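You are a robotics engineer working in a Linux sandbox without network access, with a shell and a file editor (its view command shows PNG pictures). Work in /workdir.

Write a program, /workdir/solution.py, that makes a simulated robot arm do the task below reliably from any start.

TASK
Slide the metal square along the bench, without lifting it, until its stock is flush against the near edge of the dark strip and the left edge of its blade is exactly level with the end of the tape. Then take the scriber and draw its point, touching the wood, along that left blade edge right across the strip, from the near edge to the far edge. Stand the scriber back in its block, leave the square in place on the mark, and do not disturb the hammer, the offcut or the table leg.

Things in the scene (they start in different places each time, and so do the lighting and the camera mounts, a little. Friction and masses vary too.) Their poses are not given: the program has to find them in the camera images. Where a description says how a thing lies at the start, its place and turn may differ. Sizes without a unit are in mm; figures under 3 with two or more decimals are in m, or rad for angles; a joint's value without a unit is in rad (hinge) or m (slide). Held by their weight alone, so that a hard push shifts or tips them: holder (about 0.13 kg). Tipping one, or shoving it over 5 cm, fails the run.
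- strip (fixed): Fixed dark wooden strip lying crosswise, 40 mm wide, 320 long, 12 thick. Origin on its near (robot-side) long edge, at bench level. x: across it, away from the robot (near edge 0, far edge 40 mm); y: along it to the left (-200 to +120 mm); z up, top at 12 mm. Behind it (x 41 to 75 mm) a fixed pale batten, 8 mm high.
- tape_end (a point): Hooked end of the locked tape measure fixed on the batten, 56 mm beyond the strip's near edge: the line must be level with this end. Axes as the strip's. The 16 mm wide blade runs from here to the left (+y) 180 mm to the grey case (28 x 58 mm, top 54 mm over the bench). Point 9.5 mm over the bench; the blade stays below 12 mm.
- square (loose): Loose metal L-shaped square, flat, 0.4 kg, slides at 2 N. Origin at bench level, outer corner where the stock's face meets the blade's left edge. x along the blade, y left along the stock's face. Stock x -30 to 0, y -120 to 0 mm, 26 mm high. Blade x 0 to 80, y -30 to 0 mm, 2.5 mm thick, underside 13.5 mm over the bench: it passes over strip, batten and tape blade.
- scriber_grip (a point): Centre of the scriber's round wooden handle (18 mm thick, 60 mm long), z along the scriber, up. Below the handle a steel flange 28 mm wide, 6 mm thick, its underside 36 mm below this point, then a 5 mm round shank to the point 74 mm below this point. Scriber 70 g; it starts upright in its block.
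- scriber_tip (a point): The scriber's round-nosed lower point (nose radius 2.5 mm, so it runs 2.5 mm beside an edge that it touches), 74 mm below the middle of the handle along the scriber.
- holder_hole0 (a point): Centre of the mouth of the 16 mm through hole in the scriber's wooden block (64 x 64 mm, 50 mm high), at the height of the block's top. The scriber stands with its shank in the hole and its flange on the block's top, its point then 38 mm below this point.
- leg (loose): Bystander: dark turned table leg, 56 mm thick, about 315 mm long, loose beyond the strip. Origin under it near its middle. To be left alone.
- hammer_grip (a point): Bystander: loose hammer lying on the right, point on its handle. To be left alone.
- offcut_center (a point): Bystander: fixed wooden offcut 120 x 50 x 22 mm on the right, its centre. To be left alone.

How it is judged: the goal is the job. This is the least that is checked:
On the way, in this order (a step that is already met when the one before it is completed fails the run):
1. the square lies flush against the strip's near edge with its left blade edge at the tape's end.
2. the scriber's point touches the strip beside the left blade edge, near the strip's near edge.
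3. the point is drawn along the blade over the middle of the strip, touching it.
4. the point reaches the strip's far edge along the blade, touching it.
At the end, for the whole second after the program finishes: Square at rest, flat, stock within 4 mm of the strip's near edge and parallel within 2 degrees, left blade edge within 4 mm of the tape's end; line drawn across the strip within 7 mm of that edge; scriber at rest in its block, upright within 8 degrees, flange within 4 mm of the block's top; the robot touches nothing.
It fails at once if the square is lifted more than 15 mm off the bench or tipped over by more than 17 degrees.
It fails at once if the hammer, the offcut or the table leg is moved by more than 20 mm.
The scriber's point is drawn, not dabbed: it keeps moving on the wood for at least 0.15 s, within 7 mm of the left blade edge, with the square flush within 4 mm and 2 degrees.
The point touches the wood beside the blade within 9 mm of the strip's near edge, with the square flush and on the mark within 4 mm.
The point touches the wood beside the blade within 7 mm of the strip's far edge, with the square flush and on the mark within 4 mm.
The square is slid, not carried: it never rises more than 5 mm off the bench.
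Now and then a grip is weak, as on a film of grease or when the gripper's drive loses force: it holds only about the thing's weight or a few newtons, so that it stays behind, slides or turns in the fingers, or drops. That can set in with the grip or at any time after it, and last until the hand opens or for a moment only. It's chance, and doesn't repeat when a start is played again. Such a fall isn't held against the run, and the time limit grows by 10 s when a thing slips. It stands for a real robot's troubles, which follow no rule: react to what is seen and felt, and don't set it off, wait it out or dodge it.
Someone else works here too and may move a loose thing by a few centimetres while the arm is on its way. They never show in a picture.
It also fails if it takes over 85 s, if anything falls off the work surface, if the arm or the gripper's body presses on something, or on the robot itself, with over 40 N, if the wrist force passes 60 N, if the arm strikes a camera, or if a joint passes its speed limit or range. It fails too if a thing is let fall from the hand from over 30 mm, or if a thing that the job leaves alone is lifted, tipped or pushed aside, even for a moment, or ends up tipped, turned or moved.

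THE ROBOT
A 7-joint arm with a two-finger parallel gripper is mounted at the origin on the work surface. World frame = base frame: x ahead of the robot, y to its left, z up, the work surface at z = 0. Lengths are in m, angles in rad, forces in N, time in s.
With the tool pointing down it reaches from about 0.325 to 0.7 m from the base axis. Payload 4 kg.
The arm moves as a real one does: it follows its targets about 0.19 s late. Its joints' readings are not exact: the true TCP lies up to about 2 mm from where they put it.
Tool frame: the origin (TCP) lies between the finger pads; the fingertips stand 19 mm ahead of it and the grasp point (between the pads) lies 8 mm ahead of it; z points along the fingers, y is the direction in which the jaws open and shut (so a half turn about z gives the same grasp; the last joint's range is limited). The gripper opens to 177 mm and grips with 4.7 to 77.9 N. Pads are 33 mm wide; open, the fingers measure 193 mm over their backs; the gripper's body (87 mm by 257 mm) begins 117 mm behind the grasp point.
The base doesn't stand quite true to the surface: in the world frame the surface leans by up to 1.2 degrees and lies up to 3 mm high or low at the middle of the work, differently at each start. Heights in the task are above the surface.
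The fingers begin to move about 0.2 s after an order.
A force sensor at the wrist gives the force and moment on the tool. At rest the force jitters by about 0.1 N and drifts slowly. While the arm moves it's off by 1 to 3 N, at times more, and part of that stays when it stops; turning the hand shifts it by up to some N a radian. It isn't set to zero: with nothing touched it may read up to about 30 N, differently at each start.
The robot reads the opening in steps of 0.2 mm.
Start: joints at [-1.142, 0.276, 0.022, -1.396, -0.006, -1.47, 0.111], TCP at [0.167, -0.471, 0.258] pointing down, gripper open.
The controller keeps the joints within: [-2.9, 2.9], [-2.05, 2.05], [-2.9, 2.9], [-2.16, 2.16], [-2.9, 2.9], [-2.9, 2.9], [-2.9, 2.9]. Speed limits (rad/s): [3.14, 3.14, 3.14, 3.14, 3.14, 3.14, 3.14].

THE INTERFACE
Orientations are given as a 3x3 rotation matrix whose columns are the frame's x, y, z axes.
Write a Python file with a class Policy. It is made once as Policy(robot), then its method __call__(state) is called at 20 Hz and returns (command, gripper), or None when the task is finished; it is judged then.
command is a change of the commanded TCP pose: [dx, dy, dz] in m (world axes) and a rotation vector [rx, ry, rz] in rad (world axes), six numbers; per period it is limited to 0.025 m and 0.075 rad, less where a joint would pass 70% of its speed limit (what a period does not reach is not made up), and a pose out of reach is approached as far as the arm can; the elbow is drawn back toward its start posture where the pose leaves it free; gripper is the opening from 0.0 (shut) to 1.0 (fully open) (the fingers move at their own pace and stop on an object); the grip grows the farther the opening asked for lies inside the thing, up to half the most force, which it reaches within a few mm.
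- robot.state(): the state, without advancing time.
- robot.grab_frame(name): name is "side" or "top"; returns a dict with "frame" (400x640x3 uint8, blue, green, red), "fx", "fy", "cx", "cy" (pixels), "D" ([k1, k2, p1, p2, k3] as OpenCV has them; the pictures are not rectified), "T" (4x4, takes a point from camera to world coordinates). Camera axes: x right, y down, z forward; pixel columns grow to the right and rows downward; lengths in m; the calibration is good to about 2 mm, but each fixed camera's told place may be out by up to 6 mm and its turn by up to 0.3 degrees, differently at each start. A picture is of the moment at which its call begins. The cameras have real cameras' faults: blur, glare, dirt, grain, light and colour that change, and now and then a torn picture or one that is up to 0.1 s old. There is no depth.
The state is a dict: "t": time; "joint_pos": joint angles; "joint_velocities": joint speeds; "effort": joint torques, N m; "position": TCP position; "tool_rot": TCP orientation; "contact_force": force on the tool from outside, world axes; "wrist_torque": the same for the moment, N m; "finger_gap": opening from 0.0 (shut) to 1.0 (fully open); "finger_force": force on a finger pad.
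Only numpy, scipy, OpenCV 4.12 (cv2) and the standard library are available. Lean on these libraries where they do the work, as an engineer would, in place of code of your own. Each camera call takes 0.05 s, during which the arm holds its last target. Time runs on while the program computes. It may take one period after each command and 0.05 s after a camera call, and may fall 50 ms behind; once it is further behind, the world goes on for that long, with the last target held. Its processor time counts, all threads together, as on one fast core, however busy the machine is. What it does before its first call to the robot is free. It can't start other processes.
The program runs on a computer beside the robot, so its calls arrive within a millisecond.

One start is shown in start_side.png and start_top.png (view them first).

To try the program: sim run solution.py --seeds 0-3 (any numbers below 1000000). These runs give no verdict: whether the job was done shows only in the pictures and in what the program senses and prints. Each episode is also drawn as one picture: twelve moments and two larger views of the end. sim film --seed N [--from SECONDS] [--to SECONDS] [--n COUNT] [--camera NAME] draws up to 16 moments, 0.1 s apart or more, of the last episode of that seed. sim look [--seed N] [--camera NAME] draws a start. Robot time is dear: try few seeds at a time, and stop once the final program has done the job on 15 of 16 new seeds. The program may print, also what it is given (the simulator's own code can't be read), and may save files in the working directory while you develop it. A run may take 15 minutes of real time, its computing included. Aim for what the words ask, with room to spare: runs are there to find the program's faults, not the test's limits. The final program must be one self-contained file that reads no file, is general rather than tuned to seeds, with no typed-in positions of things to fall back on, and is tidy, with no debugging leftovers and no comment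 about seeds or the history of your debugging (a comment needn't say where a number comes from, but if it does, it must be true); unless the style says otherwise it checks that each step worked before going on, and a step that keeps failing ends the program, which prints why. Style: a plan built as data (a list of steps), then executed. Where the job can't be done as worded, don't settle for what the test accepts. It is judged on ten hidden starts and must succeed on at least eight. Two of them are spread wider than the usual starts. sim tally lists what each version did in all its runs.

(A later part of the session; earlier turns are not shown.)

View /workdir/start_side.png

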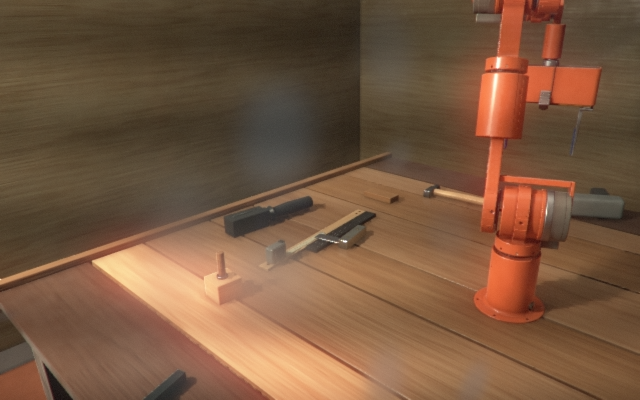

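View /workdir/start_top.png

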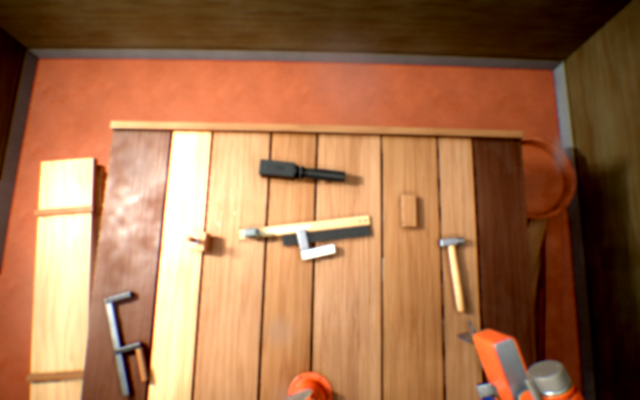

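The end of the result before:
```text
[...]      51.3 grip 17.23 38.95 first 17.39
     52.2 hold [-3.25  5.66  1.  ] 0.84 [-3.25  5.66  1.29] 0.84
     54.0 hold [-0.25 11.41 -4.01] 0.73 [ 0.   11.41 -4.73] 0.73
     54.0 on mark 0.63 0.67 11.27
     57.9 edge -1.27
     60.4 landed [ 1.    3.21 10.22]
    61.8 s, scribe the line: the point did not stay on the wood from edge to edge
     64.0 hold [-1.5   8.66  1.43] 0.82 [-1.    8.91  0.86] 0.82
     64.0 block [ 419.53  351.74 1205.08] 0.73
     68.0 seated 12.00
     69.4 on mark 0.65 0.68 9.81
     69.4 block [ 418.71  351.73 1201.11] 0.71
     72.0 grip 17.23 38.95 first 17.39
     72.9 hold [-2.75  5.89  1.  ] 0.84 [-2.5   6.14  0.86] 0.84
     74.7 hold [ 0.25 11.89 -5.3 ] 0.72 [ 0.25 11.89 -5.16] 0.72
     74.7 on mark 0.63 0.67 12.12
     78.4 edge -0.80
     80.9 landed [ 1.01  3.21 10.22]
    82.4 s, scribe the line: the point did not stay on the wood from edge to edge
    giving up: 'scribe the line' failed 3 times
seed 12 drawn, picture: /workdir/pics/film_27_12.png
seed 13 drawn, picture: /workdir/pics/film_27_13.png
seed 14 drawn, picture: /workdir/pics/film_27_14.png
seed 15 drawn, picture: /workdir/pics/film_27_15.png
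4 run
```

```bash
cd /workdir; cat > dr.py <<'E'
import pickle,sys,re,numpy as np
for k in sys.argv[1:]:
    L,N,c=pickle.load(open(f'data/r_{k}.pkl','rb'));cur=[]
    for n in N+['end']:
        if ' draw ' in n: cur.append([float(x) for x in re.findall(r'-?\d+\.?\d*',n)])
        elif cur:
            a=np.array(cur);cur=[];st=max(1,len(a)//30)
            print(k,a[0,0]);
            for nm,j in (('x',1),('y',2),('z',3),('Fx',4),('Fz',6)): print('   ',nm.ljust(2),' '.join('%4.1f'%v for v in a[::st,j]),'| min %.1f max %.1f'%(a[:,j].min(),a[:,j].max()))
E
python3 dr.py 433794 005649 969167 383143 900512 404475| head -90
```

```text
433794 42.7
    x   1.0  1.0  1.0  1.0  1.0  1.0  1.0  1.0  1.0  1.0  1.1  1.4  1.7  2.1  2.6  3.3  4.0  4.7  5.5  6.3  7.1  7.9  8.6  9.3 10.1 11.2 12.5 13.8 14.8 15.6 16.3 16.9 17.5 | min 1.0 max 17.5
    y   3.2  3.2  3.2  3.2  3.2  3.2  3.2  3.2  3.2  3.2  3.2  3.2  3.2  3.1  3.0  2.9  2.9  2.8  2.8  2.8  2.8  2.8  2.8  2.9  3.0  3.1  3.4  3.7  4.0  4.2  4.5  4.7  4.3 | min 2.8 max 4.7
    z  10.4 10.3 10.2 10.2 10.2 10.2 10.1 10.1 10.1 10.0  9.9  9.9  9.8  9.8  9.8  9.9  9.9  9.9 10.0 10.0 10.0 10.1 10.1 10.1 10.2 10.2 10.3 10.4 10.5 10.6 10.6 10.6 10.7 | min 9.8 max 10.7
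    Fx -0.3 -0.4 -0.2 -0.3 -0.4 -0.4 -0.2 -0.2 -0.3 -0.3 -1.1 -2.2 -2.9 -3.5 -3.5 -3.7 -3.9 -3.9 -3.6 -2.7 -2.2 -2.4 -2.0 -2.0 -1.8 -1.7 -1.7 -0.7 -0.5 -0.6 -0.5 -0.6 -0.9 | min -3.9 max -0.2
    Fz  2.9  5.0  5.6  5.8  6.1  6.7  7.1  7.0  8.2 10.6 12.4 13.3 13.3 13.4 12.6 11.9 11.5 10.8  9.5  8.5  7.6  7.3  6.4  5.9  4.8  3.5  2.6  1.3  1.1  0.7  0.7  0.7  0.4 | min 0.4 max 13.4
433794 64.5
    x   1.0  1.0  1.0  1.0  1.0  1.0  1.0  1.0  1.0  1.0  1.0  1.3  1.6  2.1  2.6  3.3  4.0  4.7  5.5  6.3  7.1  7.9  8.6  9.3 10.1 11.2 12.4 13.7 14.8 15.6 | min 1.0 max 15.6
    y   3.2  3.2  3.2  3.2  3.2  3.2  3.2  3.2  3.2  3.2  3.2  3.2  3.2  3.1  3.0  2.9  2.9  2.8  2.8  2.8  2.8  2.8  2.8  2.9  3.0  3.1  3.3  3.6  3.9  4.1 | min 2.8 max 4.1
    z  10.3 10.2 10.2 10.1 10.1 10.1 10.1 10.1 10.0  9.9  9.9  9.8  9.8  9.8  9.8  9.8  9.8  9.9  9.9  9.9 10.0 10.0 10.1 10.1 10.1 10.2 10.2 10.3 10.4 10.5 | min 9.8 max 10.5
    Fx -0.1  0.0  0.0  0.1  0.1  0.2  0.1  0.1  0.1  0.1 -0.8 -1.8 -2.5 -3.3 -3.1 -3.0 -3.3 -2.8 -2.5 -2.3 -1.9 -1.5 -1.8 -1.6 -1.4 -0.8 -0.3  0.0  0.1  0.1 | min -3.3 max 0.2
    Fz  2.8  5.0  5.7  6.1  6.5  6.8  7.2  7.2  8.1 10.8 12.5 13.0 13.4 12.9 12.8 11.8 10.8  9.8  9.2  8.2  7.4  6.6  6.4  5.8  5.3  4.3  2.8  1.6  1.4  0.6 | min 0.6 max 13.4
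005649 63.2
    x   1.1  1.1  1.1  1.0  1.0  1.0  1.0  1.0  1.0  1.0  1.1  1.7  2.0  2.4  2.9  3.4  4.0  4.7  5.5  6.2  7.0  7.8  8.6  9.4 10.2 10.9 11.6 12.3 13.3 14.5 15.7 16.8 17.6 18.3 18.9 | min 1.0 max 18.9
    y   3.2  3.1  3.1  3.1  3.1  3.1  3.1  3.1  3.1  3.1  3.1  3.2  3.2  3.1  3.1  3.1  3.1  3.1  3.1  3.1  3.1  3.1  3.1  3.1  3.1  3.1  3.1  3.0  3.0  3.1  3.3  3.5  3.6  3.7  3.6 | min 3.0 max 3.7
    z  11.3 11.2 11.1 11.1 11.1 11.0 11.0 11.0 10.9 10.8 10.8 10.7 10.7 10.7 10.7 10.7 10.7 10.8 10.8 10.8 10.9 10.9 10.9 11.0 11.0 11.0 11.1 11.1 11.1 11.2 11.3 11.3 11.4 11.4 11.4 | min 10.7 max 11.4
    Fx -0.2 -0.4 -0.1 -0.3 -0.3 -0.3 -0.3 -0.3 -0.3 -0.2 -0.9 -1.6 -2.7 -3.5 -4.0 -3.8 -3.9 -3.9 -3.6 -3.1 -2.5 -2.7 -2.6 -2.2 -1.7 -1.8 -1.7 -2.1 -1.4 -1.0 -0.8 -0.9 -0.9 -0.8 -1.0 | min -4.0 max -0.1
    Fz  1.9  3.5  4.2  4.7  5.4  5.8  6.2  6.5  8.4 11.0 12.3 12.5 13.3 13.3 13.1 12.8 12.3 11.2 10.6  9.7  9.4  7.9  7.7  7.0  6.4  5.7  5.5  4.6  3.5  2.4  2.1  1.3  1.2  0.8  0.5 | min 0.5 max 13.3
005649 84.2
    x   1.0  1.0  1.0  1.0  1.0  1.1  2.0  2.9  4.0  5.5  7.0  8.6 10.2 11.6 12.9 14.3 15.7 17.1 18.5 19.9 21.3 22.7 24.1 25.5 26.9 28.3 29.7 31.1 32.5 33.9 35.4 36.7 38.2 | min 1.0 max 39.5
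    y   3.2  3.1  3.1  3.1  3.1  3.1  3.2  3.1  3.1  3.1  3.1  3.1  3.1  3.1  3.0  3.0  3.0  3.0  3.1  3.1  3.2  3.2  3.2  3.2  3.2  3.2  3.3  3.3  3.3  3.3  3.3  3.3  3.3 | min 3.0 max 3.4
    z  11.3 11.1 11.1 11.0 10.9 10.8 10.7 10.7 10.7 10.8 10.8 10.9 11.0 11.0 11.0 11.0 11.0 11.0 11.0 11.0 11.0 11.0 11.0 11.0 11.0 11.0 11.0 11.0 11.0 11.0 11.0 11.0 11.0 | min 10.7 max 11.3
    Fx -0.0  0.3  0.3  0.4  0.1 -0.7 -1.9 -3.1 -3.2 -3.2 -2.7 -2.0 -1.5 -1.2 -0.9 -0.9 -0.8 -1.1 -1.3 -1.5 -1.5 -1.5 -1.5 -1.2 -1.4 -1.2 -1.2 -1.4 -1.0 -0.8 -1.5 -1.5 -1.0 | min -3.3 max 1.1
    Fz  1.8  3.9  4.9  5.8  8.6 12.3 13.1 13.0 12.2 10.3  8.2  7.6  6.2  5.1  5.6  5.7  5.5  5.5  6.0  5.8  6.2  6.3  6.2  6.2  6.3  5.7  6.0  6.0  5.9  6.1  5.9  5.8  5.4 | min 1.8 max 13.2
969167 40.3
    x   1.0  1.0  1.0  1.0  1.0  1.0  1.0  1.0  0.9  0.9  1.1  1.6  1.9  2.3  2.8  3.4  4.0  4.8  5.5  6.3  7.1  7.9  8.6  9.4 10.1 10.8 11.5 12.2 12.9 13.6 14.3 15.0 15.7 16.6 17.8 19.0 20.2 21.1 21.8 22.5 | min 0.9 max 22.5
    y   3.2  3.2  3.2  3.2  3.2  3.2  3.2  3.2  3.2  3.2  3.2  3.2  3.2  3.2  3.1  3.1  3.0  2.9  2.8  2.8  2.8  2.8  2.9  3.0  3.0  3.1  3.2  3.2  3.3  3.3  3.4  3.4  3.4  3.4  3.5  3.6  3.8  3.9  4.0  3.9 | min 2.8 max 4.0
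    z  11.2 11.1 11.1 11.0 11.0 11.0 11.0 11.0 10.9 10.8 10.7 10.7 10.7 10.6 10.7 10.7 10.7 10.7 10.7 10.8 10.8 10.8 10.8 10.9 10.9 10.9 10.9 10.9 10.9 10.9 11.0 11.0 11.0 11.0 11.1 11.1 11.2 11.2 11.3 11.3 | min 10.6 max 11.3
    Fx -0.3 -0.4 -0.5 -0.3 -0.4 -0.4 -0.3 -0.4 -0.5 -0.4 -1.8 -2.3 -3.0 -4.1 -3.9 -4.0 -4.2 -4.3 -4.0 -3.9 -3.3 -3.1 -2.9 -2.5 -2.3 -2.3 -2.3 -2.3 -2.0 -1.9 -2.0 -2.0 -1.9 -1.5 -1.3 -1.3 -0.9 -0.4 -0.7 -0.8 | min -4.3 max -0.3
    Fz  2.3  3.7  4.2  4.5  4.7  5.2  5.6  6.0  8.2 11.0 12.0 12.4 12.5 12.7 12.6 12.3 11.6 11.1 10.2  9.9  9.2  9.0  7.7  7.2  7.1  6.4  6.5  6.2  6.2  6.3  6.0  5.9  5.6  4.5  3.8  2.4  1.5  0.9  0.8  0.6 | min 0.6 max 12.7
969167 61.6
    x   1.1  1.0  1.0  1.0  1.0  1.0  1.0  1.0  1.0  1.0  1.1  1.6  1.9  2.3  2.8  3.4  4.0  4.7  5.5  6.2  7.0  7.8  8.6  9.3 10.1 10.8 11.5 12.2 12.9 13.6 14.2 15.0 15.7 16.6 17.7 19.0 20.2 21.1 21.9 22.5 23.1 23.7 | min 1.0 max 23.7
    y   3.2  3.2  3.2  3.2  3.2  3.2  3.2  3.2  3.2  3.2  3.2  3.2  3.2  3.1  3.1  3.0  3.0  2.9  2.8  2.8  2.8  2.8  2.9  3.0  3.0  3.1  3.2  3.2  3.3  3.3  3.4  3.4  3.4  3.4  3.5  3.6  3.8  3.9  4.0  3.9  3.8  3.7 | min 2.8 max 4.0
    z  11.2 11.1 11.0 11.0 11.0 11.0 10.9 10.9 10.9 10.8 10.7 10.7 10.7 10.6 10.7 10.7 10.7 10.7 10.7 10.7 10.8 10.8 10.8 10.9 10.9 10.9 10.9 10.9 10.9 10.9 10.9 10.9 10.9 11.0 11.0 11.1 11.2 11.2 11.3 11.3 11.3 11.3 | min 10.6 max 11.3
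    Fx  0.1 -0.1 -0.1 -0.1 -0.1 -0.0  0.0 -0.1 -0.1  0.1 -0.9 -1.4 -2.4 -3.3 -3.6 -3.9 -3.9 -3.7 -3.8 -3.2 -3.1 -3.2 -2.9 -2.4 -2.2 -2.1 -2.0 -2.2 -2.0 -2.4 -2.5 -1.8 -1.8 -1.8 -2.1 -1.6 -0.9  0.0 -0.1 -0.2 -0.1 -0.3 | min -3.9 max 0.1
    Fz  2.4  3.7  4.3  4.8  5.3  5.6  6.2  6.4  7.8 10.7 11.5 12.2 12.4 12.5 12.2 12.1 11.6 10.9 10.2  9.6  8.4  7.9  7.9  7.4  6.8  6.7  6.7  6.2  6.5  5.9  6.0  6.2  5.8  5.2  4.1  3.1  2.3  1.8  1.4  1.2  1.1  0.7 | min 0.7 max 12.5
969167 82.8
    x   1.0  1.0  1.0  1.0  1.0  1.0  1.0  1.0  1.0  1.0  1.1  1.6  2.0  2.3  2.8  3.4  4.0  4.7  5.5  6.2  7.0  7.8  8.6  9.4 10.1 10.8 11.5 12.2 12.9 13.6 14.3 15.0 15.7 16.6 17.8 19.1 20.2 21.1 21.9 22.4 23.1 | min 1.0 max 23.1
    y   3.2  3.2  3.2  3.2  3.2  3.2  3.2  3.2  3.2  3.1  3.1  3.1  3.1  3.1  3.1  3.0  2.9  2.9  2.8  2.8  2.8  2.9  2.9  3.0  3.1  3.1  3.2  3.2  3.3  3.3  3.4  3.4  3.4  3.4  3.5  3.6  3.8  3.9  4.0  3.9  3.8 | min 2.8 max 4.0
    z  11.2 11.1 11.0 11.0 11.0 11.0 10.9 10.9 10.9 10.8 10.7 10.7 10.7 10.7 10.7 10.7 10.7 10.7 10.7 10.8 10.8 10.8 10.8 10.9 10.9 10.9 10.9 10.9 10.9 10.9 10.9 10.9 10.9 11.0 11.0 11.1 11.2 11.2 11.3 11.3 11.3 | min 10.7 max 11.3
    Fx -0.2 -0.7 -0.6 -0.7 -0.7 -0.6 -0.7 -0.7 -0.6 -0.5 -1.5 -2.5 -2.9 -4.1 -4.0 -3.9 -4.4 -4.3 -4.3 -4.2 -3.7 -3.9 -3.2 -2.6 -2.4 -2.0 -2.2 -2.0 -2.5 -2.4 -2.2 -1.9 -2.1 -2.2 -2.1 -1.5 -0.8 -0.9 -0.4 -0.5 -0.4 | min -4.4 max -0.2
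    Fz  2.7  4.3  4.9  5.0  5.4  5.8  6.2  6.3  8.2 10.8 11.6 12.2 12.3 12.7 12.5 12.1 11.7 11.1 10.1  9.6  8.8  7.9  7.9  7.2  6.7  6.6  6.2  6.3  5.6  5.9  6.0  6.3  5.6  4.7  3.7  2.9  1.8  1.5  1.4  0.8  0.7 | min 0.7 max 12.7
383143 49.8
    x   1.0  1.0  1.0  1.0  1.0  1.0  1.0  1.0  1.0  1.0  1.1  1.4  1.7  2.2  2.8  3.5  4.1  4.9  5.7  6.5  7.3  8.1  8.9  9.6 10.3 10.9 11.8 13.0 14.2 15.4 | min 1.0 max 15.4
    y   3.2  3.2  3.2  3.2  3.2  3.2  3.2  3.2  3.1  3.1  3.1  3.1  3.1  3.0  2.9  2.9  2.8  2.8  2.7  2.7  2.7  2.7  2.7  2.7  2.8  2.8  2.9  3.1  3.4  3.6 | min 2.7 max 3.6
    z   9.9  9.8  9.7  9.7  9.7  9.6  9.6  9.6  9.6  9.5  9.4  9.3  9.3  9.3  9.3  9.3  9.3  9.4  9.4  9.5  9.5  9.6  9.6  9.6  9.6  9.6  9.7  9.8  9.8  9.9 | min 9.3 max 9.9
    Fx -0.3 -0.5 -0.6 -0.5 -0.5 -0.4 -0.4 -0.6 -0.8 -0.8 -1.8 -3.2 -3.8 -4.5 -4.2 -4.2 -4.4 -4.4 -3.8 -3.2 -2.8 -1.8 -2.1 -2.0 -1.8 -2.0 -1.7 -1.2 -1.2 -0.9 | min -4.5 max -0.3
    Fz  3.0  4.6  5.4  5.6  5.9  6.0  6.0  6.2  8.1 10.8 12.6 14.0 14.3 13.7 13.2 12.5 11.8 10.2  9.3  8.9  7.4  6.5  5.6  5.4  5.0  4.8  4.1  2.5  1.5  0.3 | min 0.3 max 14.3
383143 70.5
    x   1.1  1.1  1.1  1.1  1.1  1.1  1.1  1.1  1.2  1.2  1.3  1.6  2.1  2.5  2.9  3.5  4.0  4.7  5.4  6.2  7.0  7.8  8.7  9.4 10.2 10.9 11.9 13.1 14.3 15.4 16.2 | min 1.1 max 16.2
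    y   3.2  3.2  3.2  3.2  3.2  3.2  3.2  3.2  3.1  3.1  3.0  3.1  3.1  3.1  3.0  2.9  2.9  2.8  2.8  2.7  2.7  2.7  2.7  2.7  2.8  2.8  3.0  3.2  3.5  3.7  3.7 | min 2.7 max 3.7
    z  12.1 12.0 11.9 11.9 11.9 11.8 11.8 11.8 11.7 11.6 11.6 11.5 11.5 11.4 11.4 11.4 11.4 11.5 11.5 11.5 11.6 11.6 11.7 11.7 11.8 11.8 11.8 11.9 12.1 12.2 12.2 | min 11.4 max 12.2
    Fx  0.3 -0.2 -0.3 -0.4 -0.4 -0.3 -0.2 -0.5 -0.3 -0.3 -0.7 -1.5 -2.6 -3.2 -3.6 -4.0 -3.9 -4.0 -4.0 -3.9 -3.4 -2.6 -2.5 -2.6 -2.1 -2.2 -2.0 -1.3 -0.3 -0.4 -0.6 | min -4.0 max 0.3
    Fz  1.8  3.9  4.6  4.9  5.5  6.0  6.3  6.6  8.6 11.2 12.4 12.5 13.2 13.4 13.6 12.5 12.1 10.7  9.8  9.3  8.7  7.7  6.6  6.0  5.3  5.2  3.8  2.8  1.5  1.1  0.4 | min 0.4 max 13.6
383143 91.0
    x   1.0  1.0  1.0  1.0  1.0  1.0  1.0  1.0  1.0  1.0  1.1  1.4  1.8  2.2  2.8  3.4  4.1  4.8  5.6  6.4  7.3  8.1  8.8  9.6 10.4 11.5 12.8 13.9 14.8 | min 1.0 max 14.8
    y   3.2  3.2  3.2  3.2  3.2  3.2  3.2  3.2  3.1  3.1  3.1  3.1  3.1  3.0  3.0  2.9  2.8  2.7  2.7  2.6  2.6  2.7  2.7  2.7  2.8  3.0  3.3  3.6  3.7 | min 2.6 max 3.7
    z   9.9  9.8  9.7  9.7  9.7  9.7  9.6  9.6  9.6  9.5  9.4  9.3  9.3  9.3  9.3  9.3  9.4  9.4  9.4  9.5  9.5  9.6  9.6  9.6  9.7  9.8  9.9 10.0 10.1 | min 9.3 max 10.1
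    Fx -0.0 -0.2 -0.1 -0.2 -0.2 -0.2 -0.2 -0.3 -0.3 -0.6 -1.3 -2.4 -3.2 -3.5 -3.8 -3.6 -4.3 -3.8 -3.3 -2.9 -2.8 -2.0 -1.5 -1.2 -1.2 -1.7 -0.5  0.3  0.1 | min -4.3 max 0.3
    Fz  2.5  4.8  5.5  5.7  6.1  6.2  6.4  6.5  8.6 11.3 13.0 14.0 14.4 13.6 13.2 13.2 12.0 10.7  9.6  8.4  7.1  6.2  5.9  5.5  4.0  2.8  2.1  1.0  0.3 | min 0.3 max 14.4
900512 39.6
    x   1.0  1.0  1.0  1.0  1.0  1.0  1.0  1.0  1.0  0.9  1.0  1.4  1.7  2.1  2.5  3.0  3.6  4.3  5.0  5.8  6.7  7.5  8.3  9.2  9.9 10.7 11.4 12.1 13.0 14.3 15.6 16.8 | min 0.9 max 16.8
    y   3.2  3.2  3.2  3.2  3.2  3.2  3.2  3.2  3.2  3.1  3.1  3.1  3.1  3.1  3.1  3.0  2.9  2.8  2.8  2.7  2.7  2.8  2.8  2.9  3.0  3.1  3.2  3.2  3.3  3.5  3.7  3.8 | min 2.7 max 3.8
    z  10.2 10.1 10.1 10.0 10.0 10.0 10.0 10.0  9.9  9.8  9.7  9.7  9.6  9.6  9.6  9.6  9.7  9.7  9.7  9.8  9.8  9.8  9.9  9.9  9.9 10.0 10.0 10.0 10.0 10.1 10.2 10.2 | min 9.6 max 10.2
    Fx  0.1 -0.3 -0.2 -0.3 -0.2 -0.1 -0.2 -0.1 -0.0 -0.1 -0.9 -2.1 -3.1 -3.5 -4.0 -4.0 -4.3 -4.3 -4.1 -3.8 -3.8 -3.0 -2.7 -2.0 -2.1 -1.7 -1.3 -1.5 -1.9 -1.4 -0.4 -0.7 | min -4.3 max 0.1
    Fz  2.3  3.8  4.3  4.9  5.2  5.8  5.7  5.9  7.4 10.2 12.0 12.8 13.1 13.5 13.3 12.7 12.2 11.0 10.1  9.3  7.8  7.0  6.4  5.8  5.8  5.5  5.0  4.1  3.2  2.1  1.1  0.3 | min 0.3 max 13.5
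900512 60.4
    x   1.0  1.0  1.0  1.0  1.0  1.0  1.0  1.0  1.0  1.0  1.0  1.3  1.6  1.9  2.4  3.0  3.7  4.4  5.2  6.0  6.9  7.7  8.5  9.3 10.0 11.0 12.3 13.6 14.8 15.6 | min 1.0 max 15.6
    y   3.2  3.2  3.2  3.2  3.2  3.2  3.2  3.2  3.2  3.1  3.1  3.1  3.1  3.1  3.0  3.0  2.9  2.8  2.8  2.7  2.8  2.8  2.9  3.0  3.1  3.3  3.5  3.7  3.9  3.9 | min 2.7 max 3.9
    z  10.2 10.1 10.1 10.0 10.0 10.0  9.9  9.9  9.9  9.8  9.8  9.7  9.7  9.6  9.6  9.7  9.7  9.7  9.7  9.8  9.8  9.9  9.9 10.0 10.0 10.1 10.2 10.3 10.4 10.4 | min 9.6 max 10.4
    Fx -0.1  0.3  0.5  0.5  0.4  0.4  0.2  0.3  0.4  0.4  0.3 -1.5 -1.9 -2.8 -3.5 -3.6 -3.6 -3.5 -3.4 -3.0 -2.6 -1.6 -1.4 -1.2 -1.0 -1.0 -0.8 -0.0  0.3  0.5 | min -3.6 max 0.5
    Fz  2.5  4.5  5.0  5.6  6.1  6.5  6.5  6.9  7.7 10.3 11.6 13.0 13.6 13.9 13.9 12.6 11.5 10.8  9.7  8.3  7.3  6.7  6.5  6.1  5.4  3.9  2.1  1.1  0.8  0.1 | min 0.1 max 13.9
900512 80.9
    x   1.0  1.0  1.0  1.0  1.0  1.0  1.0  1.0  1.0  1.0  1.0  1.3  1.6  1.9  2.5  3.0  3.7  4.4  5.2  6.1  7.0  7.8  8.6  9.4 10.6 11.9 13.2 14.1 14.8 15.4 16.0 | min 1.0 max 16.0
    y   3.2  3.2  3.2  3.2  3.2  3.2  3.2  3.2  3.2  3.1  3.1  3.1  3.1  3.1  3.0  3.0  2.9  2.8  2.8  2.7  2.8  2.9  3.0  3.1  3.3  3.6  3.8  3.9  3.8  3.7  3.5 | min 2.7 max 3.9
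    z  10.2 10.1 10.0 10.0 10.0 10.0  9.9  9.9  9.9  9.8  9.8  9.7  9.7  9.7  9.7  9.7  9.7  9.7  9.8  9.8  9.9  9.9 10.0 10.0 10.1 10.2 10.4 10.5 10.6 10.6 10.7 | min 9.7 max 10.7
    Fx -0.1  0.0 -0.1 -0.0 -0.0  0.2  0.0  0.1  0.2  0.1 -0.1 -1.9 -2.8 -3.6 -4.2 -3.8 -3.7 -3.6 -3.0 -2.8 -2.6 -2.0 -1.6 -1.2 -1.1 -0.9 -0.4 -0.1  0.2 -0.0  0.4 | min -4.2 max 0.4
    Fz  2.1  4.8  5.5  6.0  6.4  6.9  7.1  7.2  8.0 10.2 11.5 13.4 13.7 14.0 13.6 13.2 11.7 11.0  9.9  8.8  7.5  6.7  6.0  5.0  3.0  1.6  1.1  0.9  1.0  0.9  0.5 | min 0.5 max 14.0
404475 42.5
    x   1.0  1.0  1.0  1.0  1.0  1.1  1.9  2.6  3.7  5.1  6.8  8.4 10.0 11.4 12.8 14.1 15.5 16.9 18.4 19.8 21.2 22.5 23.9 25.4 26.8 28.2 29.6 31.0 32.4 33.8 35.2 36.6 38.0 40.5 | min 1.0 max 40.5
    y   3.3  3.2  3.2  3.2  3.2  3.2  3.2  3.1  3.0  2.8  2.9  3.1  3.3  3.5  3.5  3.5  3.4  3.4  3.3  3.3  3.3  3.3  3.3  3.3  3.3  3.3  3.3  3.3  3.3  3.3  3.3  3.3  3.3  3.6 | min 2.8 max 3.6
    z  11.0 10.8 10.7 10.7 10.6 10.4 10.3 10.3 10.4 10.4 10.5 10.6 10.6 10.7 10.7 10.7 10.7 10.6 10.6 10.6 10.6 10.6 10.6 10.6 10.6 10.6 10.6 10.6 10.6 10.6 10.6 10.6 10.6 10.2 | min 10.2 max 11.0
    Fx -0.1 -0.2 -0.2 -0.3 -0.1 -0.8 -2.7 -3.6 -3.9 -4.1 -3.8 -3.2 -2.3 -1.9 -2.1 -1.9 -1.5 -1.9 -1.9 -1.8 -2.3 -2.3 -1.7 -1.9 -1.9 -2.0 -1.8 -2.1 -1.9 -2.0 -1.6 -2.3 -2.4  0.4 | min -4.1 max 0.4
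    Fz  2.0  4.2  4.7  5.5  8.7 13.1 13.7 13.5 12.0 10.1  8.1  6.4  6.0  5.5  5.9  5.4  5.8  5.2  5.3  5.7  6.3  6.4  5.9  5.9  6.1  6.1  5.6  5.9  6.3  5.9  6.3  5.7  6.1  0.1 | min 0.1 max 13.7
```

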